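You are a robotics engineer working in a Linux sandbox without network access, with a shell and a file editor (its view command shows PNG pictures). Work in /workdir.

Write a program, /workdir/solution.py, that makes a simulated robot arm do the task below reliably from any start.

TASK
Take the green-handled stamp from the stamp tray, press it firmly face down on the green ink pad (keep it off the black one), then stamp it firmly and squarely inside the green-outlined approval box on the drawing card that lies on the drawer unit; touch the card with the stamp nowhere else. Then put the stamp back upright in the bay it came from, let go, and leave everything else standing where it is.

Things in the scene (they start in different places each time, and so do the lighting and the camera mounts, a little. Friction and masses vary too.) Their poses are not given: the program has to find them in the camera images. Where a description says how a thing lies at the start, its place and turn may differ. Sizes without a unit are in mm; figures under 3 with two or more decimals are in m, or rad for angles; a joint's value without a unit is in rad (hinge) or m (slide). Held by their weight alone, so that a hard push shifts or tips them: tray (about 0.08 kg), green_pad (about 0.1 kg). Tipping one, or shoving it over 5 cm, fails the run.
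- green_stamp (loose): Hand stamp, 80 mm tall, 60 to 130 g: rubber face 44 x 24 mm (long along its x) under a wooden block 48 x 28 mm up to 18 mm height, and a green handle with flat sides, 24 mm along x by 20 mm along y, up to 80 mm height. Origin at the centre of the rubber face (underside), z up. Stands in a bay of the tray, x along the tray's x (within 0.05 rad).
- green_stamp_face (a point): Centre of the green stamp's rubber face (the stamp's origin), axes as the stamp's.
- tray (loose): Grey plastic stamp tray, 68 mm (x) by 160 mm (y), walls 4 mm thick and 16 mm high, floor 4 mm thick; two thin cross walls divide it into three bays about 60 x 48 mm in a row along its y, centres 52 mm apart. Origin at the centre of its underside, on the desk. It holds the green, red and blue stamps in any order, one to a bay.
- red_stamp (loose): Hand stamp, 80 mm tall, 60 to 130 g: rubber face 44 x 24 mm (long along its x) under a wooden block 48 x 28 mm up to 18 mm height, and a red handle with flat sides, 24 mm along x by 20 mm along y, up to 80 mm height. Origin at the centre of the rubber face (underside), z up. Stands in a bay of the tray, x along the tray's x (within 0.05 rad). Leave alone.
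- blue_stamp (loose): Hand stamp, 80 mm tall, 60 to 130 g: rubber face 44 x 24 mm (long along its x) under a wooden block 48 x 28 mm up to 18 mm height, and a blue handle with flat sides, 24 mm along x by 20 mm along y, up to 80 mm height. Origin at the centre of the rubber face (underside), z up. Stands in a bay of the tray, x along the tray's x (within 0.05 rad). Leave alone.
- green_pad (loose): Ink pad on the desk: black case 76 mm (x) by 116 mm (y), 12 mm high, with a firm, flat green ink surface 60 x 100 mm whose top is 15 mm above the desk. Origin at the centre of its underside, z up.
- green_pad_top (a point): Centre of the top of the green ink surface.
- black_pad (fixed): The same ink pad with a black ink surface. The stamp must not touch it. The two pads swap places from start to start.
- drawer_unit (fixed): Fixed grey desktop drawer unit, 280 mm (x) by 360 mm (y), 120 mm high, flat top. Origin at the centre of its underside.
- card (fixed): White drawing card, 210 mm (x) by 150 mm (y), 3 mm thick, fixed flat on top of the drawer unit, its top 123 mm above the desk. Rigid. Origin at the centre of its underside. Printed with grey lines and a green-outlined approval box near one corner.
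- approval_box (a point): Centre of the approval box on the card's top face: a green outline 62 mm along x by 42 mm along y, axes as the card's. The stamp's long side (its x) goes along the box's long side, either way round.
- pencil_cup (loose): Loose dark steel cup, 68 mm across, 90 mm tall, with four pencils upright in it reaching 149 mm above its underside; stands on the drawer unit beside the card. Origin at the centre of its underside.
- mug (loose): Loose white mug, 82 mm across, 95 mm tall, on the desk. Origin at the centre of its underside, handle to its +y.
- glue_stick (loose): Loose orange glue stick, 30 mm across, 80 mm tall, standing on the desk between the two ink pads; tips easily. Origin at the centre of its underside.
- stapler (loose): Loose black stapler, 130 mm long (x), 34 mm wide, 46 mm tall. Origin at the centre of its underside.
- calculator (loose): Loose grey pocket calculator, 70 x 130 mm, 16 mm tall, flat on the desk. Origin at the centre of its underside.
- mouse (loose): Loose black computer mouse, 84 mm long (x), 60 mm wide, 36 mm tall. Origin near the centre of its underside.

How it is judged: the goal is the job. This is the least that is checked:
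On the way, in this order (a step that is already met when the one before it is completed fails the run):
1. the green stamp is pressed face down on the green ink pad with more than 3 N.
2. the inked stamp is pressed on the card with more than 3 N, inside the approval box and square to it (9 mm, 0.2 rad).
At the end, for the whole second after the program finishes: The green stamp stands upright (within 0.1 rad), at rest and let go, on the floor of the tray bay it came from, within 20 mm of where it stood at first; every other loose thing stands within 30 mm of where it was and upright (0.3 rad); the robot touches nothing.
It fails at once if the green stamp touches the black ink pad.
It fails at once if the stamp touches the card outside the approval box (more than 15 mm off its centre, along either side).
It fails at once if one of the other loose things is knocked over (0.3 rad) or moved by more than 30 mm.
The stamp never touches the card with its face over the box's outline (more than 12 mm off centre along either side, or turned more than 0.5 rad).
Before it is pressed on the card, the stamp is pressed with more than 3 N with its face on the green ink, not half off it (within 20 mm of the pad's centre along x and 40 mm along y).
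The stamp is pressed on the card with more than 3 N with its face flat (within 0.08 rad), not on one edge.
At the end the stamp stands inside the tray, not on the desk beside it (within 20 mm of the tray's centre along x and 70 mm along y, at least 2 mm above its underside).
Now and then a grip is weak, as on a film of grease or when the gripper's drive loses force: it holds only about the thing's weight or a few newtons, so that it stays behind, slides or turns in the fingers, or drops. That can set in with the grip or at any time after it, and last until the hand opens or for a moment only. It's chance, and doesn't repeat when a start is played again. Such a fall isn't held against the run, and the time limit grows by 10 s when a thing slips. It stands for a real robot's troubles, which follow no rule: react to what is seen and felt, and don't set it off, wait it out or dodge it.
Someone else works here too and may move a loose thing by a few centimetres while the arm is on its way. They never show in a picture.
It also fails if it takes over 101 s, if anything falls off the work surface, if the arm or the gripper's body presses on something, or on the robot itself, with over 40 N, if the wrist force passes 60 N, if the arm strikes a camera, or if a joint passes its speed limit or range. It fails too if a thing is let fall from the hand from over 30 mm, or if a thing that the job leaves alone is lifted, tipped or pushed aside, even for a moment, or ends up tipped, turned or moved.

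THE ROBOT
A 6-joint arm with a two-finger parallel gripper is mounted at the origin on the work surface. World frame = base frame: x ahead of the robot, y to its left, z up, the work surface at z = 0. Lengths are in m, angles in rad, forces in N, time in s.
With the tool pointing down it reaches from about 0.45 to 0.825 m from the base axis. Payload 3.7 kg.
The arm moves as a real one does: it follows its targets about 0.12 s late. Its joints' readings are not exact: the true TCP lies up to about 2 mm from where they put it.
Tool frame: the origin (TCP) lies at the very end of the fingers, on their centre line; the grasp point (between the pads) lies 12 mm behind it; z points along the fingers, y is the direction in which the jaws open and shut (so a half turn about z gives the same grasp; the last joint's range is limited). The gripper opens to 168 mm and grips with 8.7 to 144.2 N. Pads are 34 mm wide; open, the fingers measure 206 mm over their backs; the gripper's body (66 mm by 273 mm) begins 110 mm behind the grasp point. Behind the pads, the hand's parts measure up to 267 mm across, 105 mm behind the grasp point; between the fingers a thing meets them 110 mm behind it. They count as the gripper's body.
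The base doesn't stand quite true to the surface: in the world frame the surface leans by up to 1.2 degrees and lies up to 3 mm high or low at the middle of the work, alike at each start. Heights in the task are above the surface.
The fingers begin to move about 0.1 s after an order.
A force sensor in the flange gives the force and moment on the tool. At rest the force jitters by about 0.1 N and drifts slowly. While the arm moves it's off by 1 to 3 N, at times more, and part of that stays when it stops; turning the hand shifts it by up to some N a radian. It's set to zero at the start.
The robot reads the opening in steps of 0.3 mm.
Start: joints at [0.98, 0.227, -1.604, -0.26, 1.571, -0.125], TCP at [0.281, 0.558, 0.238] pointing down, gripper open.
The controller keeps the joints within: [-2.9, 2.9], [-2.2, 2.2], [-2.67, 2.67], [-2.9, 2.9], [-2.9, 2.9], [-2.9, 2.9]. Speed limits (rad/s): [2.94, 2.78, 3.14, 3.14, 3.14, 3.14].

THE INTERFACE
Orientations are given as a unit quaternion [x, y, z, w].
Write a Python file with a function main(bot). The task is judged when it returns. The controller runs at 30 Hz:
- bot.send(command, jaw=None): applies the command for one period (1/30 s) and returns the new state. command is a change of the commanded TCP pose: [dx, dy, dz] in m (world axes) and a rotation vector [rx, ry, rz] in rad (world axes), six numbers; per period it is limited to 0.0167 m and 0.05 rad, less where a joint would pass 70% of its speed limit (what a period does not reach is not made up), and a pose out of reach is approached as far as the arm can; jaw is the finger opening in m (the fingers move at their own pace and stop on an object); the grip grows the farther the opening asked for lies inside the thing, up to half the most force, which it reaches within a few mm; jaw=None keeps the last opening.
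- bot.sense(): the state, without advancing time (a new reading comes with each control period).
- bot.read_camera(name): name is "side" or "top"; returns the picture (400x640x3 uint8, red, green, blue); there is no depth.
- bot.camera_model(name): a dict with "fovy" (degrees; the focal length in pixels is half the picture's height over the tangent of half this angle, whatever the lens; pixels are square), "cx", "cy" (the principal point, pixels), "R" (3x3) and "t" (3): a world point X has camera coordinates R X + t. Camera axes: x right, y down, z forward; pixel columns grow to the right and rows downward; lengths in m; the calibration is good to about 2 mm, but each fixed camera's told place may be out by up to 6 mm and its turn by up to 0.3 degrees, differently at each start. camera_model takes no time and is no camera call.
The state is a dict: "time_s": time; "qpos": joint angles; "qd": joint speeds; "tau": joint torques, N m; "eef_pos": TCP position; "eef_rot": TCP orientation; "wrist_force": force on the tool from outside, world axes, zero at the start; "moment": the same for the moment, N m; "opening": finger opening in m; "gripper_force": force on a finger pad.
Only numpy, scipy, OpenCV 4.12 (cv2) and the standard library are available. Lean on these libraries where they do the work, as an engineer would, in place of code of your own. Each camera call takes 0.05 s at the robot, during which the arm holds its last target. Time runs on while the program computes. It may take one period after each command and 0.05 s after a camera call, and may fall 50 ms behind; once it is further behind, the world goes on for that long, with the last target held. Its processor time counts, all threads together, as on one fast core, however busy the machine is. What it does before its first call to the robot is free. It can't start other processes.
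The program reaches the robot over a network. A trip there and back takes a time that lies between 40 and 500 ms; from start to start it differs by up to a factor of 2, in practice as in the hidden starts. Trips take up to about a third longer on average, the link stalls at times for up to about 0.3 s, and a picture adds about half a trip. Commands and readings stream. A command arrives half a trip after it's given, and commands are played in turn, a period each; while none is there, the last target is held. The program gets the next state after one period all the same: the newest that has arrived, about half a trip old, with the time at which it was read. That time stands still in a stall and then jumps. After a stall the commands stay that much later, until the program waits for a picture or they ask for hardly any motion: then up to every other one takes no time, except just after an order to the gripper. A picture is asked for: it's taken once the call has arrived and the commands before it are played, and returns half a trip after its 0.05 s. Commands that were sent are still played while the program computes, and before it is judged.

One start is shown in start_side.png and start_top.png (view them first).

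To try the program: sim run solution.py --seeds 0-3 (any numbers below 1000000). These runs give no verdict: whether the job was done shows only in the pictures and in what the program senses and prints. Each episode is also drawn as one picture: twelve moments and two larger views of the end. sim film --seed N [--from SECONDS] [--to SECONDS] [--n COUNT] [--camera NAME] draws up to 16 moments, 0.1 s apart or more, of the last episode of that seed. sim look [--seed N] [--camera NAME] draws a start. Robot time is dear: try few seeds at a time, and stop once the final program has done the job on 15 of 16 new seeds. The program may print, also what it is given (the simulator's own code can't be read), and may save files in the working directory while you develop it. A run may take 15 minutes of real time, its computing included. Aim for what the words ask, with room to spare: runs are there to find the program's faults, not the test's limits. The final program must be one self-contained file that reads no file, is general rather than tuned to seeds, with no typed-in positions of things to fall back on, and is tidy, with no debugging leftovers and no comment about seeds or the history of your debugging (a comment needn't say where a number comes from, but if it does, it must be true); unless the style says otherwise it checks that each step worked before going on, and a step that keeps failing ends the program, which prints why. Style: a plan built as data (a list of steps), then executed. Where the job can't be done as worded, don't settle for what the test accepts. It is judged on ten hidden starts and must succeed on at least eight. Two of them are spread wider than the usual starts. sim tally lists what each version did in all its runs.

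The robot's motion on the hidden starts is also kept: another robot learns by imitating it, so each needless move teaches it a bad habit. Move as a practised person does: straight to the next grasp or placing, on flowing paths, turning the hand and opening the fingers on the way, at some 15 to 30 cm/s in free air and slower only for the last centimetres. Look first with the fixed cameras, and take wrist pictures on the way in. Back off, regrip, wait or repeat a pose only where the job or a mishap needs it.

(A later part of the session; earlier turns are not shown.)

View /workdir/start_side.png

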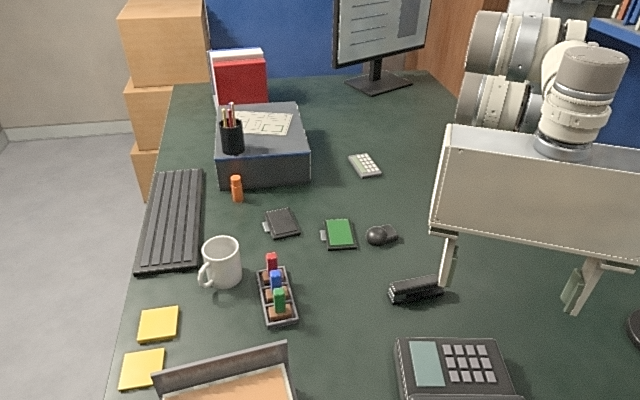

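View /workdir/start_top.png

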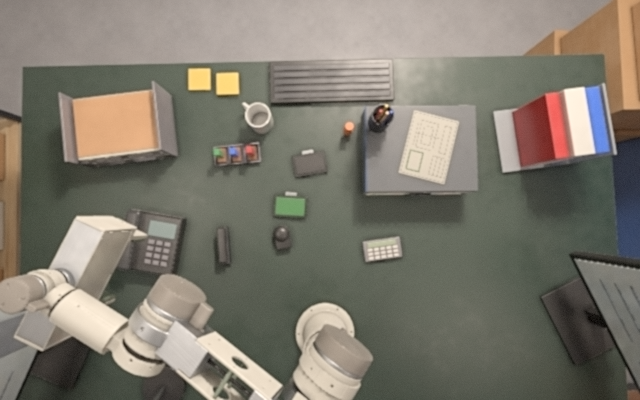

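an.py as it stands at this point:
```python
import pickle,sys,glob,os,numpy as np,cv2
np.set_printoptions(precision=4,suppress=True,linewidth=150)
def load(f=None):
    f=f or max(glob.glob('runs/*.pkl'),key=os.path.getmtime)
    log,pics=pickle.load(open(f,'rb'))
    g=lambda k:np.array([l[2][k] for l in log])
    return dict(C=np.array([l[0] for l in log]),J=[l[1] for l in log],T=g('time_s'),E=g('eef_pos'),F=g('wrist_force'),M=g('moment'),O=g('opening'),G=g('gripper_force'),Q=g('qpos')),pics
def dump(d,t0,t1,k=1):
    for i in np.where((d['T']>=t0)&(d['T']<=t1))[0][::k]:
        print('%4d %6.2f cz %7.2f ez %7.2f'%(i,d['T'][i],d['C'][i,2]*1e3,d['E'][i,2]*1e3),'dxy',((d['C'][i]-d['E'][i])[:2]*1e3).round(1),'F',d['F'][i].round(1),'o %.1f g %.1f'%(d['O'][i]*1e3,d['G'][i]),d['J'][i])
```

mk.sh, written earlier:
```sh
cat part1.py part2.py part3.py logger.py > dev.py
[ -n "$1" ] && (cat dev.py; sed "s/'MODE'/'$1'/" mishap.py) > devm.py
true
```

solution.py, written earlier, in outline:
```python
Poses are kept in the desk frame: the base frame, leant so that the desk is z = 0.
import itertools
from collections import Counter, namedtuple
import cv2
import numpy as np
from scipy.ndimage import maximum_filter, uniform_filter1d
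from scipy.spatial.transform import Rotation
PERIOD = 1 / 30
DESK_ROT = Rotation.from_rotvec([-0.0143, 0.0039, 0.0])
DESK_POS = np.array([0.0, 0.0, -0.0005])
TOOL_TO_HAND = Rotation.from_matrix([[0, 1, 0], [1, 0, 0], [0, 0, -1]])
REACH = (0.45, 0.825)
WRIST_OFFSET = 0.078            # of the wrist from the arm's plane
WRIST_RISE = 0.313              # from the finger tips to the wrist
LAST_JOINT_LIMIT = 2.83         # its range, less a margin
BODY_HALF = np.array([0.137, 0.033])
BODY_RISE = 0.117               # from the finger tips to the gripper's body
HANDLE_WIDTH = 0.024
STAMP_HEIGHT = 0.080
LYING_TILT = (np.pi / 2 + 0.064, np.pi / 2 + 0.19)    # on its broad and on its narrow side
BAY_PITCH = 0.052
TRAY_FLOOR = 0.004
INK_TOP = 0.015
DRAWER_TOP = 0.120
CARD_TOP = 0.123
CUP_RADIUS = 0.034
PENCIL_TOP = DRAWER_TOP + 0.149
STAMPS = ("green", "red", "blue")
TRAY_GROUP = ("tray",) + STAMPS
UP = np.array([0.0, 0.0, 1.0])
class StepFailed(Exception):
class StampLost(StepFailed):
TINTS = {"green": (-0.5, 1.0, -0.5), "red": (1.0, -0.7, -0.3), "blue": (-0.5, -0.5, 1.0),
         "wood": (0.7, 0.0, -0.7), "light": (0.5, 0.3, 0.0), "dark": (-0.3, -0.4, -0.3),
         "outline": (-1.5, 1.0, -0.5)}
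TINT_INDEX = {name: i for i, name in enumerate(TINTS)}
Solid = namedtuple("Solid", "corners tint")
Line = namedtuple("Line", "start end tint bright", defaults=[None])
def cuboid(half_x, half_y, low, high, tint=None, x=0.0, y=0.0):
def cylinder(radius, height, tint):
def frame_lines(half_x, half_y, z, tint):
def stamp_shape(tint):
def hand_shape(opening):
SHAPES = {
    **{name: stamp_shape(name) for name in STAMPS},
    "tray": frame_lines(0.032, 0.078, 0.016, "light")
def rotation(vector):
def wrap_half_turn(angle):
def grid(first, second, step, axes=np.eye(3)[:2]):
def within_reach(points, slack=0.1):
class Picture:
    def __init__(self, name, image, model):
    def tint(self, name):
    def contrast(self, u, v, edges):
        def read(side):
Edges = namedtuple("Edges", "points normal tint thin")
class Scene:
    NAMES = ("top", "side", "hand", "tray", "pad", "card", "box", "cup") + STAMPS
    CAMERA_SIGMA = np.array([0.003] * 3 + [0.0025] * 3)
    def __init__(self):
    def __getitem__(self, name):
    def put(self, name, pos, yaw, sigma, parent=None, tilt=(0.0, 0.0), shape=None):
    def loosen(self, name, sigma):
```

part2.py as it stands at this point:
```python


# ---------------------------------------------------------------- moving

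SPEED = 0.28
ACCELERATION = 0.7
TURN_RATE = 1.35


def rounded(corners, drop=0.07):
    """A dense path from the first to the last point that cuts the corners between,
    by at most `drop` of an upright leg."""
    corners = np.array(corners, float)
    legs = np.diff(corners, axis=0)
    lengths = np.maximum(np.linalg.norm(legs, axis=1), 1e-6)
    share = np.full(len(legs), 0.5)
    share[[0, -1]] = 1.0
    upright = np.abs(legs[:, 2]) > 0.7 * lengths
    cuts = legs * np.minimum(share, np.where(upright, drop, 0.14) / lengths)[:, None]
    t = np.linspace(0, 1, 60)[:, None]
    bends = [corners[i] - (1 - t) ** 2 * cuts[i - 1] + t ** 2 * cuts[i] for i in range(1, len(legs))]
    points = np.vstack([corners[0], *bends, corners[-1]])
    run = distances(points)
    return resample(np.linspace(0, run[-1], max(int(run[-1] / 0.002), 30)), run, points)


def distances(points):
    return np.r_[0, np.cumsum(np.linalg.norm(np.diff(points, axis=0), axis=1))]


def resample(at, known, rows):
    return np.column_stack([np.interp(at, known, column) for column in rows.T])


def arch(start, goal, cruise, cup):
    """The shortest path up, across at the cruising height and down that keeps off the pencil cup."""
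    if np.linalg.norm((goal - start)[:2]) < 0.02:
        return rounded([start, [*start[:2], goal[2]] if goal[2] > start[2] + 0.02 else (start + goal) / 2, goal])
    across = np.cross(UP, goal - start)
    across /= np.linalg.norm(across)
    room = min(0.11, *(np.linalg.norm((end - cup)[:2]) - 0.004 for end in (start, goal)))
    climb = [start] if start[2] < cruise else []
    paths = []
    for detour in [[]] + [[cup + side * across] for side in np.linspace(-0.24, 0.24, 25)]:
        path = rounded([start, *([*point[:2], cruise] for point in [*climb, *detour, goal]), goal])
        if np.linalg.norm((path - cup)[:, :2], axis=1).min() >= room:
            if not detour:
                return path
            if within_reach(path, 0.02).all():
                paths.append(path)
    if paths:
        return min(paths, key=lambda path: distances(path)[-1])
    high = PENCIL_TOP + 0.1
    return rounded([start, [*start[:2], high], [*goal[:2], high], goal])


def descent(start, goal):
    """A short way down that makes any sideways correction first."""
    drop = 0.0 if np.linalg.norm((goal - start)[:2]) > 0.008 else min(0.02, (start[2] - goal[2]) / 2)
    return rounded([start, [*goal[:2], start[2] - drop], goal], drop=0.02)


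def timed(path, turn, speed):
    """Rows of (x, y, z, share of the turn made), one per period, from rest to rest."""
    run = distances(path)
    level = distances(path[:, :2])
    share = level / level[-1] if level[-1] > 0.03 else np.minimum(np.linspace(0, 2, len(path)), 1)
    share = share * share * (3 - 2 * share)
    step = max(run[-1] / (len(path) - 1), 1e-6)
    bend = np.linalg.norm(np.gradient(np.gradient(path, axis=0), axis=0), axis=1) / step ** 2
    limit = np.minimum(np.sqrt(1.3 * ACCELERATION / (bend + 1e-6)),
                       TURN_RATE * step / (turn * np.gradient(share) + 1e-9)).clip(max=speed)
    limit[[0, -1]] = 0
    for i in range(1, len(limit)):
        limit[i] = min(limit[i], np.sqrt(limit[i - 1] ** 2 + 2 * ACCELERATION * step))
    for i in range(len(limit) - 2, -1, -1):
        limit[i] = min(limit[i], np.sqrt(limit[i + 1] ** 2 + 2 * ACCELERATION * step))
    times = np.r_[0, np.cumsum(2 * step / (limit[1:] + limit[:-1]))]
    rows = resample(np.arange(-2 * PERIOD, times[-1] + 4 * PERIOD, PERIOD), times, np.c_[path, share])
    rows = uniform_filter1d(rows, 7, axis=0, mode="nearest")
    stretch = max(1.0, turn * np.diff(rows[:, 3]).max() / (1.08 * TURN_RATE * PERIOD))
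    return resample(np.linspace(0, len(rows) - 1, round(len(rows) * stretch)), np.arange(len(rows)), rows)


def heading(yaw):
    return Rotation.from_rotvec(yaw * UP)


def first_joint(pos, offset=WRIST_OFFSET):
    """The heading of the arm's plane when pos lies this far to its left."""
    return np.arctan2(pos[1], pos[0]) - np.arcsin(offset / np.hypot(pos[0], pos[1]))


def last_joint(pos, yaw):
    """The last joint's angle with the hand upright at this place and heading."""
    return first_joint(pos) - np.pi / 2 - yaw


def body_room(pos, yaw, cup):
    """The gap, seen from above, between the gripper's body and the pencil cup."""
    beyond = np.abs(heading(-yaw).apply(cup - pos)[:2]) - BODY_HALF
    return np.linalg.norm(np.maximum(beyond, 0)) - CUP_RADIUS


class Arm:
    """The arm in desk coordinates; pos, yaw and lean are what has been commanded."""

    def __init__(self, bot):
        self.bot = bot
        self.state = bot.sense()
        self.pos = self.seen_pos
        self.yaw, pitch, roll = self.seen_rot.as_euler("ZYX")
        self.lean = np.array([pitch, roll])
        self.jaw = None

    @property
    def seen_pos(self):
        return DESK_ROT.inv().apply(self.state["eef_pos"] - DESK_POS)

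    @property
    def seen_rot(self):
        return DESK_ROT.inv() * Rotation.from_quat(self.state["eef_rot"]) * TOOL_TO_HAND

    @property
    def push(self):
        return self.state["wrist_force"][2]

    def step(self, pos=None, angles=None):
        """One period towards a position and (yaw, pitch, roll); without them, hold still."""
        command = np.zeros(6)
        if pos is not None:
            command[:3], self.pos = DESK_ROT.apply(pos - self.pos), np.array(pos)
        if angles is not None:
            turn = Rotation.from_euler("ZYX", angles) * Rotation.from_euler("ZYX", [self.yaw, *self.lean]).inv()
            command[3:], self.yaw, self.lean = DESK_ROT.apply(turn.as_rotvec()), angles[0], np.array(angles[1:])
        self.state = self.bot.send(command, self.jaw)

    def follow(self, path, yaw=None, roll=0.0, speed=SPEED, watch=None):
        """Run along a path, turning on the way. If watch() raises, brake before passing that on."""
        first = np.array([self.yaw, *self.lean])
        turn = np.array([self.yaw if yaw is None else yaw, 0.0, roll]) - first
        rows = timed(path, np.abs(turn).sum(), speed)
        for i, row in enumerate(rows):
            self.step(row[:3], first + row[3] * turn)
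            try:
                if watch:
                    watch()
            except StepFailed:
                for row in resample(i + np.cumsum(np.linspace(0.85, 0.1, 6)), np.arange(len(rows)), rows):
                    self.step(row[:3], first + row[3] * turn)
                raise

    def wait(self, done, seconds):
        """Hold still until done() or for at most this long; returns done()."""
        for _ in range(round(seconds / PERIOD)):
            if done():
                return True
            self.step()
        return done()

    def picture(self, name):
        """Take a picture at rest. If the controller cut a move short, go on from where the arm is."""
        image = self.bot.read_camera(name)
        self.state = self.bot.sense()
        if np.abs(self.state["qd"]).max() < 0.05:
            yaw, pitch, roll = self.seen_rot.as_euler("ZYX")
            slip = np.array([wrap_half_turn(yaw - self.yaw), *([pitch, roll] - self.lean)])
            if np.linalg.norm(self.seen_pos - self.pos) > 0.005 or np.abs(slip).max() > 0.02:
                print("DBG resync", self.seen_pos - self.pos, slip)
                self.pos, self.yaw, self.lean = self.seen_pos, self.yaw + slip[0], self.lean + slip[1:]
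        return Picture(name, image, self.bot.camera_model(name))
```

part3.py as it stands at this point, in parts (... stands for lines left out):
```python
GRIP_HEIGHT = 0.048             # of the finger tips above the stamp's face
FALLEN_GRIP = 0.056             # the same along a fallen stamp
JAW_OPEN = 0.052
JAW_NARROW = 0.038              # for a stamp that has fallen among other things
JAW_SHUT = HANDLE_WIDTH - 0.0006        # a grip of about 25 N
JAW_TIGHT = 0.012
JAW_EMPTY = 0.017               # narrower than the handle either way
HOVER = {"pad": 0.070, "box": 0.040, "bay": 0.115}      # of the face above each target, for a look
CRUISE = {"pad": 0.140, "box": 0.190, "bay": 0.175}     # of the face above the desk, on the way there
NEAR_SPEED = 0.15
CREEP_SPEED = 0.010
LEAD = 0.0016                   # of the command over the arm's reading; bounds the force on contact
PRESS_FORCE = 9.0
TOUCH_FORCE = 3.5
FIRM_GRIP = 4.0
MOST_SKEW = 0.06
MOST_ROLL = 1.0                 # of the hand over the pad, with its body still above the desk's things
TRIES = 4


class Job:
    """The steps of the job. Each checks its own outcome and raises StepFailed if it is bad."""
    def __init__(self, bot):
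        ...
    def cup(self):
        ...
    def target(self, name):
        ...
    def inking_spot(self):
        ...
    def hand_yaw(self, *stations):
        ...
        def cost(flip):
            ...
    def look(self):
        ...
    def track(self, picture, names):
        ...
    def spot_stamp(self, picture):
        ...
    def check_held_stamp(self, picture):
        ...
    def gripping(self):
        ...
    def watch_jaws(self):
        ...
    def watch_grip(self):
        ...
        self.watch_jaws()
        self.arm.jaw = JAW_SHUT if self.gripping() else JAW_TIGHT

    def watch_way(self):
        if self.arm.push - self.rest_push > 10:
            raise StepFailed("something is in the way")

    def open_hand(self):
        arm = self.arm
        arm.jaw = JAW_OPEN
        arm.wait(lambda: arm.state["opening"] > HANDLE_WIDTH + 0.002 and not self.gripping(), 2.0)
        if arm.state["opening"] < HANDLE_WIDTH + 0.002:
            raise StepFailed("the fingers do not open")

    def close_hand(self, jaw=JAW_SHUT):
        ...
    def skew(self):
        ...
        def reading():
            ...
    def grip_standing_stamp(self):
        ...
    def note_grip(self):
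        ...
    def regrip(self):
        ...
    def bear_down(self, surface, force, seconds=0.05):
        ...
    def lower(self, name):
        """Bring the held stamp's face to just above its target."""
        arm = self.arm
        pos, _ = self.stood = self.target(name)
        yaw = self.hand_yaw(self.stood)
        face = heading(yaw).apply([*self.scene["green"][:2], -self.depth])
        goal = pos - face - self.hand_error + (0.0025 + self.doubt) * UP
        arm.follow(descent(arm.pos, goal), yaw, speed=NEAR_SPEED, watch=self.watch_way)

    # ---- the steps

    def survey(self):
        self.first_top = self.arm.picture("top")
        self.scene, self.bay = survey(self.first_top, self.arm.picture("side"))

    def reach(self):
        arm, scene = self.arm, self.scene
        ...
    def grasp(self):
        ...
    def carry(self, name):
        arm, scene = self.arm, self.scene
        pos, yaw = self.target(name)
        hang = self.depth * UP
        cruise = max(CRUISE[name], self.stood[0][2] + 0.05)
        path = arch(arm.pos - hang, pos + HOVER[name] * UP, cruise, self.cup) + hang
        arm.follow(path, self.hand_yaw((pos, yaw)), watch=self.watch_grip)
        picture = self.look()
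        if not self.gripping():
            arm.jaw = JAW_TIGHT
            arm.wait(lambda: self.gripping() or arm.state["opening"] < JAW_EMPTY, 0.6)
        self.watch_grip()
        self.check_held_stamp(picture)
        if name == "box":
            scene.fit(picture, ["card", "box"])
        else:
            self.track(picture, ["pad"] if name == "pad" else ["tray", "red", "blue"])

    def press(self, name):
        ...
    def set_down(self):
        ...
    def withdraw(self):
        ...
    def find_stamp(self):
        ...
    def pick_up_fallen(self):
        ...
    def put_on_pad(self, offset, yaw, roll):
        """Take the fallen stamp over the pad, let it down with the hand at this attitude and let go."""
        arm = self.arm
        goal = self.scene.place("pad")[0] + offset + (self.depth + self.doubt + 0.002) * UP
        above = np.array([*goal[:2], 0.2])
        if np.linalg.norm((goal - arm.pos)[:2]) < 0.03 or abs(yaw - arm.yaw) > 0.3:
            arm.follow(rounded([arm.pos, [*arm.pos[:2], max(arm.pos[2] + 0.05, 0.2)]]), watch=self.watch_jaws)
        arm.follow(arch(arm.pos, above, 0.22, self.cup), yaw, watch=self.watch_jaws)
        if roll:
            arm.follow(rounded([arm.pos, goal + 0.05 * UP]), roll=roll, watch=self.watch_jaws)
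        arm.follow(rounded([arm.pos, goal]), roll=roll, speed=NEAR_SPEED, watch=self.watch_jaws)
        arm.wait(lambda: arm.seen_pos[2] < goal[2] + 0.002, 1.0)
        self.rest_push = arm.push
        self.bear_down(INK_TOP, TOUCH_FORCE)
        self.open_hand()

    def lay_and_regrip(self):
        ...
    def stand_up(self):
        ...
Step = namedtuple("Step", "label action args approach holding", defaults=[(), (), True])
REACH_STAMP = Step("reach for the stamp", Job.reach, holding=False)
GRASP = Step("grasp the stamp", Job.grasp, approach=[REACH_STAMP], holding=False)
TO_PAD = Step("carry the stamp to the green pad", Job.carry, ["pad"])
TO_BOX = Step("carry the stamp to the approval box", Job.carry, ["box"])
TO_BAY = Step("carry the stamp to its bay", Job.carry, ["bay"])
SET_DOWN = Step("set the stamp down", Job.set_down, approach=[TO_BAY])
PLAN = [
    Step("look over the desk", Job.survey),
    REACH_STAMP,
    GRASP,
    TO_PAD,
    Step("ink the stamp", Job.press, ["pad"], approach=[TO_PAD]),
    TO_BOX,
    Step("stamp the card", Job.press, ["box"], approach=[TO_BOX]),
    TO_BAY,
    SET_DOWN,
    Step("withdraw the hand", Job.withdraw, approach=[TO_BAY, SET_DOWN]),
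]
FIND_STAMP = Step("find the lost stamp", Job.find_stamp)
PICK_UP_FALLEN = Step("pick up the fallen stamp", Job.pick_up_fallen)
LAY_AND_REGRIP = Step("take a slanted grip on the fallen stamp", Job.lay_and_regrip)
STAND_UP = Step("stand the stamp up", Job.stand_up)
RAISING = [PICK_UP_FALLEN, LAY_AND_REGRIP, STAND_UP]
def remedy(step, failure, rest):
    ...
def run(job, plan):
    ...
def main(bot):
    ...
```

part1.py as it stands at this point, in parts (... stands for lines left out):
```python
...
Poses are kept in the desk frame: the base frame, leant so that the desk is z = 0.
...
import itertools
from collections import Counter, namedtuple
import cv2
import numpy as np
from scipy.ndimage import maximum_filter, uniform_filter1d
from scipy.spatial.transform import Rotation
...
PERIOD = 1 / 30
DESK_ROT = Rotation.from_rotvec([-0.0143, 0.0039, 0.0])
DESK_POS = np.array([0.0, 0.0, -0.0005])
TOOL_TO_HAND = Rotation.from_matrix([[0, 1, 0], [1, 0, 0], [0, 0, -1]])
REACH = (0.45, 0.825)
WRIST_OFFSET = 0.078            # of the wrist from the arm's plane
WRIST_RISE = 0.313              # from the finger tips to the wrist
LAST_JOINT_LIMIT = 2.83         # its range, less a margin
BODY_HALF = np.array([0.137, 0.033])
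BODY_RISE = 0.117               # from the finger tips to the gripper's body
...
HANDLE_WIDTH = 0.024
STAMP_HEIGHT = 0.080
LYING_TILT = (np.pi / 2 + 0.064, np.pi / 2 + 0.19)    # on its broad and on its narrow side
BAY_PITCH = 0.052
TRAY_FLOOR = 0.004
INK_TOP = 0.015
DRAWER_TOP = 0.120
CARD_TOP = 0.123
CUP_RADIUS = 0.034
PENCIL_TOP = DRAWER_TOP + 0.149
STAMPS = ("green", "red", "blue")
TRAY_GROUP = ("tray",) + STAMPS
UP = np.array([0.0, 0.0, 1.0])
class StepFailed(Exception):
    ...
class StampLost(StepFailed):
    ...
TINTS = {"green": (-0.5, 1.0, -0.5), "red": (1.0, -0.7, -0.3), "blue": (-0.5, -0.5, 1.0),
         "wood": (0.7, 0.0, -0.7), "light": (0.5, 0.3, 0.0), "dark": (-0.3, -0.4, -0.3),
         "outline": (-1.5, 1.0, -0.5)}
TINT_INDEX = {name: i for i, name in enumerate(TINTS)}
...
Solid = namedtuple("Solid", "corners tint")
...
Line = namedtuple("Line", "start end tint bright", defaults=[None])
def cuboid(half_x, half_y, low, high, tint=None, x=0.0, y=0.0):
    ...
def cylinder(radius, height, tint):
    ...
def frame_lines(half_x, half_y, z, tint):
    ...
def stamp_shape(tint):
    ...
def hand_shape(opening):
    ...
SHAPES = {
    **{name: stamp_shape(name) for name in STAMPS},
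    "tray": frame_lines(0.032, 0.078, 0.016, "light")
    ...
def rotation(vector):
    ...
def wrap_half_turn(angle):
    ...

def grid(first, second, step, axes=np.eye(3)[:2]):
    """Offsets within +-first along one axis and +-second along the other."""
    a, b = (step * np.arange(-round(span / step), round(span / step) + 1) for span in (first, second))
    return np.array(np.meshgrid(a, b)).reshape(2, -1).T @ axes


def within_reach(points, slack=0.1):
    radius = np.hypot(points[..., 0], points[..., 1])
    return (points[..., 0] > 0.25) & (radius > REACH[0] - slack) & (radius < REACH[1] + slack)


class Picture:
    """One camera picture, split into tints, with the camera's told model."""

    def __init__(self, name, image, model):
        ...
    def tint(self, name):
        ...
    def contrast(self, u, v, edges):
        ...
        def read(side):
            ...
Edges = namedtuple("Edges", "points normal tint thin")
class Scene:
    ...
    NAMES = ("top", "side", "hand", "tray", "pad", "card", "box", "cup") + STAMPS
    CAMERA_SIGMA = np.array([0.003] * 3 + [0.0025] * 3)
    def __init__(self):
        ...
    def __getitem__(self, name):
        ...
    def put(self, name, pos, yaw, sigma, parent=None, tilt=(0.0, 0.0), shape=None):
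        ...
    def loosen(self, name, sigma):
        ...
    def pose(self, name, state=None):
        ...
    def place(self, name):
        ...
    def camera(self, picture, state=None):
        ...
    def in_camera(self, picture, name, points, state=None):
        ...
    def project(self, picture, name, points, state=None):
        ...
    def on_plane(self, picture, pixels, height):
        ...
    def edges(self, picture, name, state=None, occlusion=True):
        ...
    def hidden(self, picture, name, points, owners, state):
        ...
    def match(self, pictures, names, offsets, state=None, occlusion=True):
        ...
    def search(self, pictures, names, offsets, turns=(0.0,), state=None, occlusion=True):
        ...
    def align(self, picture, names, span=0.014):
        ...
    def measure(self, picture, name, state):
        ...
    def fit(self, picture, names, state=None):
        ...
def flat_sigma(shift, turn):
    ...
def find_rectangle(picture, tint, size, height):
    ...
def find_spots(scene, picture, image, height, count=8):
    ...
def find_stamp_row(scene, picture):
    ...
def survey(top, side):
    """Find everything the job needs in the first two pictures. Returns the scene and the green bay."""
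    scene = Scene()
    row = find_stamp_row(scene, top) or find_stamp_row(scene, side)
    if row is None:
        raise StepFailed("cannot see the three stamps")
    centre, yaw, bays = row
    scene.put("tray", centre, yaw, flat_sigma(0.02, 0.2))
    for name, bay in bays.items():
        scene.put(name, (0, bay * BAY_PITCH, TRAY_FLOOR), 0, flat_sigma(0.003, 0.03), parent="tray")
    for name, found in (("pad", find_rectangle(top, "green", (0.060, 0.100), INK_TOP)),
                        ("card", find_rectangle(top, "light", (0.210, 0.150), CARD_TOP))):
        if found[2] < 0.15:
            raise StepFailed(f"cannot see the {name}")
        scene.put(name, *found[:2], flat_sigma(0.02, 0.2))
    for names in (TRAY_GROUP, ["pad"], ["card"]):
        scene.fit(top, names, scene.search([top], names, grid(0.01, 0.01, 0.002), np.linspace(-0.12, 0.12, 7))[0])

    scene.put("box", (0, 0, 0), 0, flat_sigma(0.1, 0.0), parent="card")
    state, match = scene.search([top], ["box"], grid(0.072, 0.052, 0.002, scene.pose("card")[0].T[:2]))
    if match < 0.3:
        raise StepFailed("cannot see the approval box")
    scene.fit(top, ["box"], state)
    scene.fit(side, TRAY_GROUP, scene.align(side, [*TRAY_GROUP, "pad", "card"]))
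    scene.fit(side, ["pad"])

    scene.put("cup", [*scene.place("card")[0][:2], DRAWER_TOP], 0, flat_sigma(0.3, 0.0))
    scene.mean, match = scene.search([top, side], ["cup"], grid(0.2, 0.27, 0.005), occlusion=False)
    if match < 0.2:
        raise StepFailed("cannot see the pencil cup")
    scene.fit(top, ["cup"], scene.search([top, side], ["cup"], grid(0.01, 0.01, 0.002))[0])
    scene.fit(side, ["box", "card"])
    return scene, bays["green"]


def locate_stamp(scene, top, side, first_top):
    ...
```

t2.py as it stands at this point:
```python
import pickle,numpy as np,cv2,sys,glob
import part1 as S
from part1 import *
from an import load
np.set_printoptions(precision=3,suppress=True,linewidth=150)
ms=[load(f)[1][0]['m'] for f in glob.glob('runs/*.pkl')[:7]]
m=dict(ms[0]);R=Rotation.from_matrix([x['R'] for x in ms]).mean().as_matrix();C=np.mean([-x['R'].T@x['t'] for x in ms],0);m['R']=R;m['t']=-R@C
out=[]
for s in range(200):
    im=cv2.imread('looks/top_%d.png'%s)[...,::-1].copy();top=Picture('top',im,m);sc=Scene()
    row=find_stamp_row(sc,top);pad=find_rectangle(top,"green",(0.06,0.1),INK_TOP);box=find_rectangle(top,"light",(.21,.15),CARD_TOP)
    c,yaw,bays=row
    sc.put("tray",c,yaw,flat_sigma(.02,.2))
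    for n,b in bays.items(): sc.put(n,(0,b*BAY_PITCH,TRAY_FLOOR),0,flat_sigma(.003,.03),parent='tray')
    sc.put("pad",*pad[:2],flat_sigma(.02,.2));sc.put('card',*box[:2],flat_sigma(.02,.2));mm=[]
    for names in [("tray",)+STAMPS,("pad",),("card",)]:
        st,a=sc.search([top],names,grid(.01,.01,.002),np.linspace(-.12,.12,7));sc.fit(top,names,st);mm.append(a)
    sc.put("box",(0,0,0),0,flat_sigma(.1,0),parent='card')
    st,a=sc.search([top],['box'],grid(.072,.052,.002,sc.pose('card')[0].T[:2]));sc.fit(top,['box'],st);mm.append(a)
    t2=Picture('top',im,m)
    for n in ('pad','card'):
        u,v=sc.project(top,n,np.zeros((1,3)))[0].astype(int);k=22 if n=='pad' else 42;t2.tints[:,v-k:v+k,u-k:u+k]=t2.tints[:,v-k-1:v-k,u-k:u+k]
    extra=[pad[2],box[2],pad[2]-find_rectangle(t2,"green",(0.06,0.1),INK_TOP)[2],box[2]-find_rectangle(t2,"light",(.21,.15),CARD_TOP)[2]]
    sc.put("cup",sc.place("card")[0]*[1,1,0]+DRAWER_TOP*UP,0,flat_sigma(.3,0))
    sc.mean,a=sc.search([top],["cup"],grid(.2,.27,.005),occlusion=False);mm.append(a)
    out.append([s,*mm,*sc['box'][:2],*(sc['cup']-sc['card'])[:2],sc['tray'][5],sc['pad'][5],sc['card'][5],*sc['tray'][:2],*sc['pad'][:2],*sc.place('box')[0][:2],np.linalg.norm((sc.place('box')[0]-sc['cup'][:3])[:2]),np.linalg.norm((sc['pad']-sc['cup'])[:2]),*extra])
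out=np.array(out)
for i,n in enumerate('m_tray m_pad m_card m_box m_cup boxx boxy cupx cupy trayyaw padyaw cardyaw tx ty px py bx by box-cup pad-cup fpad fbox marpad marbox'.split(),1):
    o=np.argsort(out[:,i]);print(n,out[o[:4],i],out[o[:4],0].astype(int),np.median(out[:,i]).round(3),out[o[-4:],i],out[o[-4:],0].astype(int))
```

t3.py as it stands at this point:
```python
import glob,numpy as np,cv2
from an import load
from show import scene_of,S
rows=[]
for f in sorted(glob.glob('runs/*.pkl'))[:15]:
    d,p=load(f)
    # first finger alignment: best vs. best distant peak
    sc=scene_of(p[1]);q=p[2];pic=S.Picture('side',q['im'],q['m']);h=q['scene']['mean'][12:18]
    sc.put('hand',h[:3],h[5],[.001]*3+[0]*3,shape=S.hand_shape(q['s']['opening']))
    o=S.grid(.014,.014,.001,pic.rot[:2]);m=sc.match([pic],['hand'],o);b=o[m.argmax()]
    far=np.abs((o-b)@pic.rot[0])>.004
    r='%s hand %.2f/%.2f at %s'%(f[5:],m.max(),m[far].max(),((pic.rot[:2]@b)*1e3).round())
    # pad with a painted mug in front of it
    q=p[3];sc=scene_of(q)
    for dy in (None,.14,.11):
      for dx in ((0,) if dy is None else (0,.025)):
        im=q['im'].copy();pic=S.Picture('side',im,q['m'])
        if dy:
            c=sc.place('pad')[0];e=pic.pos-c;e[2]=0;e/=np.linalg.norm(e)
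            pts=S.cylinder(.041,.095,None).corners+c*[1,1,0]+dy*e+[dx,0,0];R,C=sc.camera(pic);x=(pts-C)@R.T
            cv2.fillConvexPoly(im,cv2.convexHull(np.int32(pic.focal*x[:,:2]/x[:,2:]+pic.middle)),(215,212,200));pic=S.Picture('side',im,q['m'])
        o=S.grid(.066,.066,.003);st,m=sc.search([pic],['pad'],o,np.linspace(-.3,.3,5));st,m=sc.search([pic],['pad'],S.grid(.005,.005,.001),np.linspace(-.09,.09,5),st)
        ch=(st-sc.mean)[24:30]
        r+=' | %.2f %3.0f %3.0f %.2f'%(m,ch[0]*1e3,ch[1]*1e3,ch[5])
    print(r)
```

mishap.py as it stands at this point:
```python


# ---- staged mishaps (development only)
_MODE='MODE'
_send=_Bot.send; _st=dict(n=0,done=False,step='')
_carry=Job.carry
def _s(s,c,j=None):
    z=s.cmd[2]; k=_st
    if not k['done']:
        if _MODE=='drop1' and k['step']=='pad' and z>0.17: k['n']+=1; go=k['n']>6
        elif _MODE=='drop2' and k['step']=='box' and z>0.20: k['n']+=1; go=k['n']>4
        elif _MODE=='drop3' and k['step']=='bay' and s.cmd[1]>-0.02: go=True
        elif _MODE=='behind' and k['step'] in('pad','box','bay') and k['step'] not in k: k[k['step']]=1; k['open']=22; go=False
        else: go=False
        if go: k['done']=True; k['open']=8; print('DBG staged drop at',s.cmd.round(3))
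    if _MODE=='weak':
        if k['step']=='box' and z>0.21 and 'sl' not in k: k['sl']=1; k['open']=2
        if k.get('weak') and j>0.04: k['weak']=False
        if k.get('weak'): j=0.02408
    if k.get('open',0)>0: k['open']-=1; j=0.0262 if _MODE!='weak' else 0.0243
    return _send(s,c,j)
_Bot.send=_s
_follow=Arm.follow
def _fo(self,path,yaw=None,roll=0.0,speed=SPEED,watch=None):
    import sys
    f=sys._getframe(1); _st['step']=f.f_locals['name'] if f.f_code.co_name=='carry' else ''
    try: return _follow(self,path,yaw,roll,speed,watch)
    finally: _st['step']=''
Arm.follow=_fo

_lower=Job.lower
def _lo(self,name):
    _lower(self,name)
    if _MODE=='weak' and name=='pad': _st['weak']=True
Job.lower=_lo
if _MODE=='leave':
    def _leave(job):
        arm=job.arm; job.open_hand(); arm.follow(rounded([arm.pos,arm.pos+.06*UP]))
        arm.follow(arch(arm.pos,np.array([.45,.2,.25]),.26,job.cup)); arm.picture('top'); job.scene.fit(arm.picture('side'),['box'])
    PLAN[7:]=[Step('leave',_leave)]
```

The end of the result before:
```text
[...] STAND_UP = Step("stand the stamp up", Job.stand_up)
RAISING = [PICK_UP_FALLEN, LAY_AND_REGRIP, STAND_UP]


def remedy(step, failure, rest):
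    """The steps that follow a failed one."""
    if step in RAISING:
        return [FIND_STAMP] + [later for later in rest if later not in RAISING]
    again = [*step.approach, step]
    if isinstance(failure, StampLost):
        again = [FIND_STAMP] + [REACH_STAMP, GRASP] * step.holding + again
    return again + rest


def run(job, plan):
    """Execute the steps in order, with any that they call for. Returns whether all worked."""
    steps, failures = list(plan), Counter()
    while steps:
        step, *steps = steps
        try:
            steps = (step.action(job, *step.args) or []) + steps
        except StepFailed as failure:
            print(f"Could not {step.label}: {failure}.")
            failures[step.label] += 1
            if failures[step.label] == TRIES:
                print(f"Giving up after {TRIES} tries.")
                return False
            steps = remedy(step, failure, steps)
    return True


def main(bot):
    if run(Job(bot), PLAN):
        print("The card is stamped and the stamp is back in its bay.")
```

```bash
cd /workdir; python3 - <<'E'
def rep(a,b):
    global s
    assert a in s,a
    s=s.replace(a,b)
s=open('part2.py').read()
rep('''def rounded(corners, drop=0.07):
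    """A dense path from the first to the last point that cuts the corners between,
    by at most `drop` of an upright leg."""''','''def rounded(corners, drop=0.07, straight=0.0):
    """A dense path from the first to the last point that cuts the corners between,
    by at most `drop` of an upright leg and not within `straight` of the start."""''')
rep("    share[[0, -1]] = 1.0\n","    share[[0, -1]] = max(1 - straight / lengths[0], 0.3), 1.0\n")
rep("[*climb, *detour, goal]), goal])","[*climb, *detour, goal]), goal], straight=0.033)")
rep("            if within_reach(path, 0.02).all():","            radius = np.hypot(path[:, 0], path[:, 1])\n            if REACH[0] - 0.07 < radius.min() and radius.max() < REACH[1]:")
open('part2.py','w').write(s)
s=open('part3.py').read()
rep('"bay": 0.175}','"bay": 0.185}')
rep("self.stood[0][2] + 0.05)","self.stood[0][2] + 0.06)")
rep('''    def open_hand(self):''','''    def watch_descent(self):
        """Going down, empty fingers must open, or they would strike the stamp that fell from them."""
        if self.arm.state["gripper_force"] < 0.05:
            self.arm.jaw = JAW_OPEN
            raise StampLost("the stamp fell from the fingers")
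        self.watch_way()

    def open_hand(self):''')
rep("arm.follow(descent(arm.pos, goal), yaw, speed=NEAR_SPEED, watch=self.watch_way)","arm.follow(descent(arm.pos, goal), yaw, speed=NEAR_SPEED, watch=self.watch_descent)")
rep('''        if np.linalg.norm((goal - arm.pos)[:2]) < 0.03 or abs(yaw - arm.yaw) > 0.3:
            arm.follow(rounded([arm.pos, [*arm.pos[:2], max(arm.pos[2] + 0.05, 0.2)]]), watch=self.watch_jaws)
''','''        arm.follow(rounded([arm.pos, [*arm.pos[:2], max(arm.pos[2] + 0.05, above[2])]]), watch=self.watch_jaws)
''')
rep("MOST_SKEW = 0.06","MOST_SKEW = 0.07                # of the handle in the fingers")
rep("FIRM_GRIP = 4.0","FIRM_GRIP = 4.0                 # a smaller force on the pads is a slack grip")
open('part3.py','w').write(s)
s=open('part1.py').read()
rep('''def within_reach(points, slack=0.1):
    radius = np.hypot(points[..., 0], points[..., 1])
    return (points[..., 0] > 0.25) & (radius > REACH[0] - slack) & (radius < REACH[1] + slack)''','''def within_reach(points):
    """Whether points lie ahead of the robot and in or near its reach."""
    radius = np.hypot(points[..., 0], points[..., 1])
    return (points[..., 0] > 0.25) & (radius > REACH[0] - 0.1) & (radius < REACH[1] + 0.1)''')
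a=s.index("def survey");b=s.index('    for name, found in (("pad"')
s=s[:a]+'''def find_tray(scene, picture):
    """Enter the tray and its stamps in the scene. Returns the green stamp's bay, or None."""
    row = find_stamp_row(scene, picture)
    if row is None:
        return None
    centre, yaw, bays = row
    scene.put("tray", centre, yaw, flat_sigma(0.02, 0.2))
    for name, bay in bays.items():
        scene.put(name, (0, bay * BAY_PITCH, TRAY_FLOOR), 0, flat_sigma(0.003, 0.03), parent="tray")
    state, match = scene.search([picture], TRAY_GROUP, grid(0.014, 0.014, 0.002), np.linspace(-0.12, 0.12, 7))
    if match < 0.17:
        return None
    scene.fit(picture, TRAY_GROUP, state)
    return bays["green"]


def survey(top, side):
    """Find everything the job needs in the first two pictures. Returns the scene and the green bay."""
    scene = Scene()
    bay = find_tray(scene, top)
    seen_from_top = bay is not None
    if not seen_from_top:
        bay = find_tray(scene, side)
    if bay is None:
        raise StepFailed("cannot see the tray with its three stamps")
'''+s[b:]
rep('''    for names in (TRAY_GROUP, ["pad"], ["card"]):
        scene.fit(top, names, scene.search([top], names, grid(0.01, 0.01, 0.002), np.linspace(-0.12, 0.12, 7))[0])
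''','''        scene.fit(top, [name], scene.search([top], [name], grid(0.01, 0.01, 0.002), np.linspace(-0.12, 0.12, 7))[0])
''')
rep('''    scene.fit(side, TRAY_GROUP, scene.align(side, [*TRAY_GROUP, "pad", "card"]))
    scene.fit(side, ["pad"])
''','''    things = ["pad", "card"] + list(TRAY_GROUP) * seen_from_top
    scene.fit(side, things, scene.align(side, things))
''')
rep('return scene, bays["green"]\n\n\ndef locate','return scene, bay\n\n\ndef locate')
rep('''    scene.fit(side, ["box", "card"])
''','''    scene.fit(side, ["box"])
''')
open('part1.py','w').write(s)
s=open('t2.py').read()
s=s.replace("out=np.array(out)","out=np.array(out);pickle.dump(SC,open('sc.pkl','wb'))").replace("out=[]","out=[];SC=[]").replace("    out.append([s,","    SC.append((sc.mean.copy(),dict(sc.parent),bays['green']));out.append([s,")
open('t2.py','w').write(s)
E
sh mk.sh; OMP_NUM_THREADS=1 python3 t2.py >/dev/null; OMP_NUM_THREADS=1 python3 replay.py | cut -c1-170; cat > t8.py <<'E'
import pickle,glob,numpy as np,cv2,time
from an import load
import solution as S
_,p=load('runs/r214560847.pkl')
class B:
    def sense(s): return p[0]['s']
R=[]
for k,(mean,par,bay) in enumerate(pickle.load(open('sc.pkl','rb'))):
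    j=S.Job(B());sc=j.scene=S.Scene();sc.mean=mean;sc.parent=par;j.bay=bay
    st=sc.place('green');y0=j.hand_yaw(st,*map(j.target,S.HOVER));j.arm.yaw=y0;pos=st[0];row=[k,abs(y0)>2];room=9;T=0;body=9;top=0;det=1;flips=0;dc=9
    for n in S.HOVER:
        t,y=j.target(n);y=j.hand_yaw((t,y));path=S.arch(pos,t+S.HOVER[n]*S.UP,S.CRUISE[n],j.cup)
        rows=S.timed(path,abs(y-j.arm.yaw),S.SPEED);T+=len(rows)/30;top=max(top,path[:,2].max());flips+=abs(y-j.arm.yaw)>2
        det=max(det,S.distances(path[:,:2])[-1]/np.linalg.norm((t-pos)[:2]));dc=min(dc,np.linalg.norm((path-j.cup)[:,:2],axis=1).min())
        for r in list(rows)+[np.r_[t,1]]:
            if r[2]+.165<.28: body=min(body,S.body_room(r[:3],j.arm.yaw+r[3]*(y-j.arm.yaw),j.cup))
        assert np.abs(np.diff(rows[:,:3],axis=0)).max()<.0167 and np.diff(rows[:,3]).max()*abs(y-j.arm.yaw)<.05
        pos=t;j.arm.yaw=y
    R.append(row+[T,body,top,det,flips,dc])
R=np.array(R);print('start flips',R[:,1].sum(),R[R[:,1]>0,0])
for i,n in enumerate('T body top detour flips cupdist'.split(),2): o=np.argsort(R[:,i]);print(n,R[o[:3],i].round(3),R[o[:3],0],R[o[-3:],i].round(3),R[o[-3:],0])
r=S.timed(S.rounded([[.5,0,.1]]*2),.2,.28);print(len(r),r[-1],np.diff(r[:,3]).max()*.2)
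for f in sorted(glob.glob('runs/*.pkl'))[:15]:
    _,p=load(f);top,side=[S.Picture(q['name'],q['im'],q['m']) for q in p[:2]];t=time.process_time();sc,b=S.survey(top,side);t=time.process_time()-t
    u,v=sc.project(top,'tray',np.zeros((1,3)))[0].astype(int);im=p[0]['im'].copy();im[v-20:v+25,u-40:u+5]=(200,195,180)
    try: s2,b2=S.survey(S.Picture('top',im,p[0]['m']),side);print(round(t,2),b==b2,((s2.place('green')[0]-sc.place('green')[0])*1e3).round(1),((s2.place('box')[0]-sc.place('box')[0])*1e3).round(1))
    except S.StepFailed as e: print(e)
E
OMP_NUM_THREADS=1 python3 t8.py
```

```text
r214560847.pkl | h 0.73/0.49 grasp [-0.4  0.1] | h 0.72/0.52 stamp 0.51 [0.5 0.5] | h 0.54/0.44 stamp 0.51 [2.5 0. ] box new-old [0. 0.]
r214783986.pkl | h 0.67/0.51 grasp [-0.8 -0.2] | h 0.72/0.62 stamp 0.52 [0.  0.5] | h 0.51/0.41 stamp 0.50 [1.5 0.5] box new-old [-0.2 -0.6]
r214785105.pkl | h 0.65/0.34 grasp [-0.6  0.3] | h 0.70/0.54 stamp 0.48 [ 0.5 -1. ] | h 0.46/0.33 stamp 0.38 [0. 1.] box new-old [0.9 0. ]
r214785351.pkl | h 0.70/0.50 grasp [-0.2  0.2] | h 0.66/0.45 stamp 0.50 [0. 0.] | h 0.48/0.39 stamp 0.50 [-0.   0.5] box new-old [ 0.  -0.3]
r214785407.pkl | h 0.59/0.40 grasp [-0.2  1.2] | h 0.48/0.34 stamp 0.39 [ 2.  -1.5] | h 0.46/0.37 stamp 0.36 [ 1. -0.] box new-old [ 0.4 -0.8]
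r214801078.pkl | h 0.62/0.43 grasp [-0.  -0.9] | h 0.55/0.39 stamp 0.44 [0.5 1.5] | h 0.42/0.37 stamp 0.42 [ 1.  -0.5] box new-old [-0.1 -0.3]
r214801125.pkl | h 0.76/0.54 grasp [-0.4  0.1] | h 0.71/0.54 stamp 0.49 [0.5 1. ] | h 0.71/0.54 stamp 0.49 [1. 0.] box new-old [ 0.  -0.6]
r215399262.pkl | h 0.71/0.44 grasp [-0.9 -1.3] | h 0.69/0.61 stamp 0.49 [0. 1.] | h 0.53/0.50 stamp 0.49 [1.  0.5] box new-old [-0.2  0.1]
r215399330.pkl | h 0.62/0.40 grasp [-0.5 -0. ] | h 0.35/0.33 stamp 0.36 [0.5 0. ] | h 0.56/0.44 stamp 0.35 [-0.5  0.5] box new-old [-0.  -0.9]
r215399670.pkl | h 0.75/0.53 grasp [-1.3 -0.3] | h 0.72/0.50 stamp 0.52 [0.5 0.5] | h 0.59/0.46 stamp 0.51 [0.5 0.5] box new-old [-0.1  0.4]
r215400791.pkl | h 0.51/0.30 grasp [-0.3 -0.4] | h 0.52/0.43 stamp 0.39 [ 0.5 -1.5] | h 0.53/0.44 stamp 0.34 [ 1. -1.] box new-old [-0.3  0.6]
r215412201.pkl | h 0.39/0.24 grasp [1.4 2.3] | h 0.41/0.26 stamp 0.36 [1.  0.5] | h 0.51/0.40 stamp 0.41 [1.5 0. ] box new-old [ 0.5 -0.2]
r215414066.pkl | h 0.59/0.33 grasp [ 0.8 -1.5] | h 0.69/0.52 stamp 0.49 [0.5 0.5] | h 0.31/0.24 stamp 0.51 [0.  0.5] box new-old [-0.5  0. ]
r215414309.pkl | h 0.68/0.43 grasp [-0.4  0.6] | h 0.68/0.52 stamp 0.48 [0.5 0. ] | h 0.52/0.42 stamp 0.50 [0.5 1. ] box new-old [-0.3 -0.7]
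r215414886.pkl | h 0.55/0.34 grasp [-0.6 -0.4] | h 0.69/0.49 stamp 0.45 [1.5 1.5] | h 0.61/0.45 stamp 0.47 [-0.5  2. ] box new-old [0.1 0.8]
r216145607.pkl | h 0.37/0.29 grasp [-0.1  0.6] | h 0.24/0.21 stamp 0.36 [ 0.5 -0.5] | h 0.40/0.28 stamp 0.33 [ 1.  -0.5] box new-old [-0.2 -0.4]
r216146367.pkl | h 0.59/0.41 grasp [-0.5 -0.5] | h 0.41/0.24 stamp 0.35 [ 1.  -1.5] | h 0.34/0.29 stamp 0.30 [ 0.5 -1. ] box new-old [-0.2 -0.1]
r216146810.pkl | h 0.75/0.51 grasp [-0.7 -0.2] | h 0.66/0.48 stamp 0.48 [ 1.  -0.5] | h 0.41/0.35 stamp 0.48 [0.5 0.5] box new-old [0.2 0.1]
r216147345.pkl | h 0.47/0.28 grasp [ 8.3 -4.2] | h 0.57/0.37 stamp 0.38 [-0.  -0.5] | h 0.50/0.38 stamp 0.38 [1.  0.5] box new-old [6.1 0.5]
r216160003.pkl | h 0.35/0.25 grasp [-1.  -1.6] | h 0.35/0.24 stamp 0.36 [0. 0.] | h 0.43/0.37 stamp 0.36 [1.5 0. ] box new-old [-0.2  0.5]
r216323169.pkl | h 0.73/0.50 grasp [-0.2 -0.5] | h 0.73/0.51 stamp 0.48 [0. 1.] | h 0.53/0.44 stamp 0.10 [2.5 8. ] box new-old [-0.1  0.6]
r216343193.pkl | h 0.59/0.38 grasp [-0.2 -0.2] | h 0.49/0.39 stamp 0.39 [ 2.  -1.5] | h 0.29/0.28 stamp -0.01 [-8.  -1.5] box new-old [ 73.2 211.5]
{'bottom': (np.float64(-0.125), 636), 'top': (np.float64(0.0), 501), 'tip': (np.float64(0.0), 169)} [0.5227 0.2614] [1.4731 1.4557]
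start flips 6.0 [  9.  72.  91. 129. 137. 195.]
T [6.767 6.8   6.9  ] [116. 184. 122.] [10.    10.033 10.067] [183. 160. 155.]
body [0.023 0.038 0.039] [16. 71.  1.] [0.329 0.365 0.662] [ 91. 192. 129.]
top [0.19 0.19 0.19] [86.  0.  2.] [0.369 0.369 0.369] [ 32. 180. 183.]
detour [1. 1. 1.] [ 98.  90. 168.] [1.427 1.438 1.473] [ 22. 150. 145.]
flips [0. 0. 0.] [0. 1. 2.] [0. 0. 0.] [197. 198. 199.]
cupdist [0.036 0.049 0.049] [180.  32. 183.] [0.152 0.161 0.313] [ 98. 114. 129.]
11 [0.5 0.  0.1 1. ] 0.02857142857142858
0.19 True [-0.6 -0.6  0. ] [-0.2 -0.2  0. ]
0.18 True [ 0.1 -0.9  0. ] [-0.1  0.2  0. ]
0.18 True [ 2.9 -1.5  0. ] [0.2 0.5 0. ]
0.18 False [0.9 3.  0. ] [ 0.1 -0.8  0. ]
0.17 True [-0.2  0.2  0. ] [ 0.4 -0.1  0. ]
0.17 True [0.5 1.4 0. ] [-0.6 -1.4  0. ]
0.18 True [-0.4 -0.9  0. ] [0.5 0.4 0. ]
0.17 True [0. 1. 0.] [0.7 0.2 0. ]
0.17 True [ 0.4 -0.1  0. ] [ 0.4 -1.   0. ]
0.15 True [-0.2 -0.9  0. ] [ 0.1 -0.1  0. ]
0.16 True [-0.1 -1.3  0. ] [ 0.1 -1.5  0. ]
0.16 True [ 0.5 -0.6  0. ] [-0.1 -0.8  0. ]
0.16 True [-2.  -1.2  0. ] [0.3 0.3 0. ]
0.18 True [ 2.2 -0.7  0. ] [0.3 0.  0. ]
0.16 True [-0.6 -1.3  0. ] [0.4 0.4 0. ]
```

```bash
cd /workdir; python3 - <<'E'
def rep(a,b):
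    global s
    assert a in s,a
    s=s.replace(a,b)
s=open('part2.py').read()
rep('''    for detour in [[]] + [[cup + side * across] for side in np.linspace(-0.24, 0.24, 25)]:
''','''    beside = [cup + side * across for side in np.linspace(-0.2, 0.2, 21) if abs(side) > 0.11]
    along = 0.06 * np.cross(across, UP)
    for detour in [[]] + [[point] for point in beside] + [[point - along, point + along] for point in beside]:
''')
open('part2.py','w').write(s)
s=open('mishap.py').read()
s+='''
if _MODE=='behind':
    _g=Job.grasp; _n=[]
    def _gr(self):
        if not _n: _n.append(1); self.scene['green'][5]+=0.17
        _g(self)
    PLAN[2]=GRASP._replace(action=_gr)
'''
s=s.replace("k['step'] in('pad','box','bay') and","k['step'] in('bay',) and")
open('mishap.py','w').write(s)
E
sh mk.sh behind; OMP_NUM_THREADS=1 python3 t8.py | head -8; sim run devm.py --seeds 32
```

```text
start flips 6.0 [  9.  72.  91. 129. 137. 195.]
T [6.767 6.8   6.9  ] [116. 184. 122.] [ 9.7    9.833 10.   ] [160.  94. 155.]
body [0.023 0.038 0.039] [16. 71.  1.] [0.329 0.365 0.662] [ 91. 192. 129.]
top [0.19 0.19 0.19] [86.  0.  2.] [0.19 0.19 0.19] [197. 198. 199.]
detour [1. 1. 1.] [ 98.  90. 168.] [1.308 1.317 1.717] [148. 150. 183.]
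flips [0. 0. 0.] [0. 1. 2.] [0. 0. 0.] [197. 198. 199.]
cupdist [0.105 0.11  0.11 ] [ 78.  24. 145.] [0.152 0.161 0.313] [ 98. 114. 129.]
11 [0.5 0.  0.1 1. ] 0.02857142857142858
seed 32: ran (28.18 s, 0.36 s of it while the program computed)
  peaks (forces smoothed over 0.04 s; joint_speed as a share of its limit): {'wrist_N': 11.19, 'joint_speed': 0.31}
  printed:
    DBG > look over the desk 0.0
    DBG > reach for the stamp 0.4083
    DBG tray match 0.5 [0. 0. 0. 0. 0. 0.] [-0.      0.0001 -0.    ]
    DBG > grasp the stamp 2.825
    DBG grip 8.5 0.025425
    DBG > carry the stamp to the green pad 4.25
    DBG held 0.46 0.0 0.46 [ 0.     -0.0005 -0.0494  0.      0.      0.    ]
    DBG pad match 0.52 [0. 0. 0. 0. 0. 0.] [ 0.0002  0.0005 -0.    ]
    DBG > ink the stamp 6.525
    DBG end [-2.2  0.1 10.9] 11.6 0.06 t 8.4917
    DBG > carry the stamp to the approval box 8.4917
    DBG held 0.49 0.001 0.49 [ 0.0002 -0.001  -0.0498  0.      0.      0.    ]
    DBG > stamp the card 12.1
    DBG end [-3.   3.   9.2] 10.2 -0.34 t 13.9
    DBG > carry the stamp to its bay 13.9
    Could not carry the stamp to its bay: the stamp is not between the fingers.
    DBG > find the lost stamp 15.1667
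    DBG spot 0.47 [ 0.001 -0.004  0.     0.     0.     0.   ]
    DBG > reach for the stamp 15.8333
    DBG spot 0.46 [-0.002 -0.002  0.     0.     0.     0.   ]
    DBG > grasp the stamp 17.8417
    DBG grip 12.7 0.024069
    DBG > carry the stamp to its bay 19.2417
    DBG held 0.32 0.0 0.32 [ 0.0002 -0.0029 -0.0479  0.      0.      0.    ]
    DBG tray match 0.53 [0. 0. 0. 0. 0. 0.] [-0.0002 -0.0008 -0.    ]
    DBG > set the stamp down 23.4833
    DBG end [-1.3 -0.6 10.4] 11.4 0.18 t 25.35
    DBG > withdraw the hand 25.6167
    DBG spot 0.5 [-0.001 -0.004  0.     0.     0.     0.   ]
    The card is stamped and the stamp is back in its bay.
    /workdir/runs/r216616514.pkl
seed 32 drawn, picture: /workdir/pics/film_38_32.png
1 run
```

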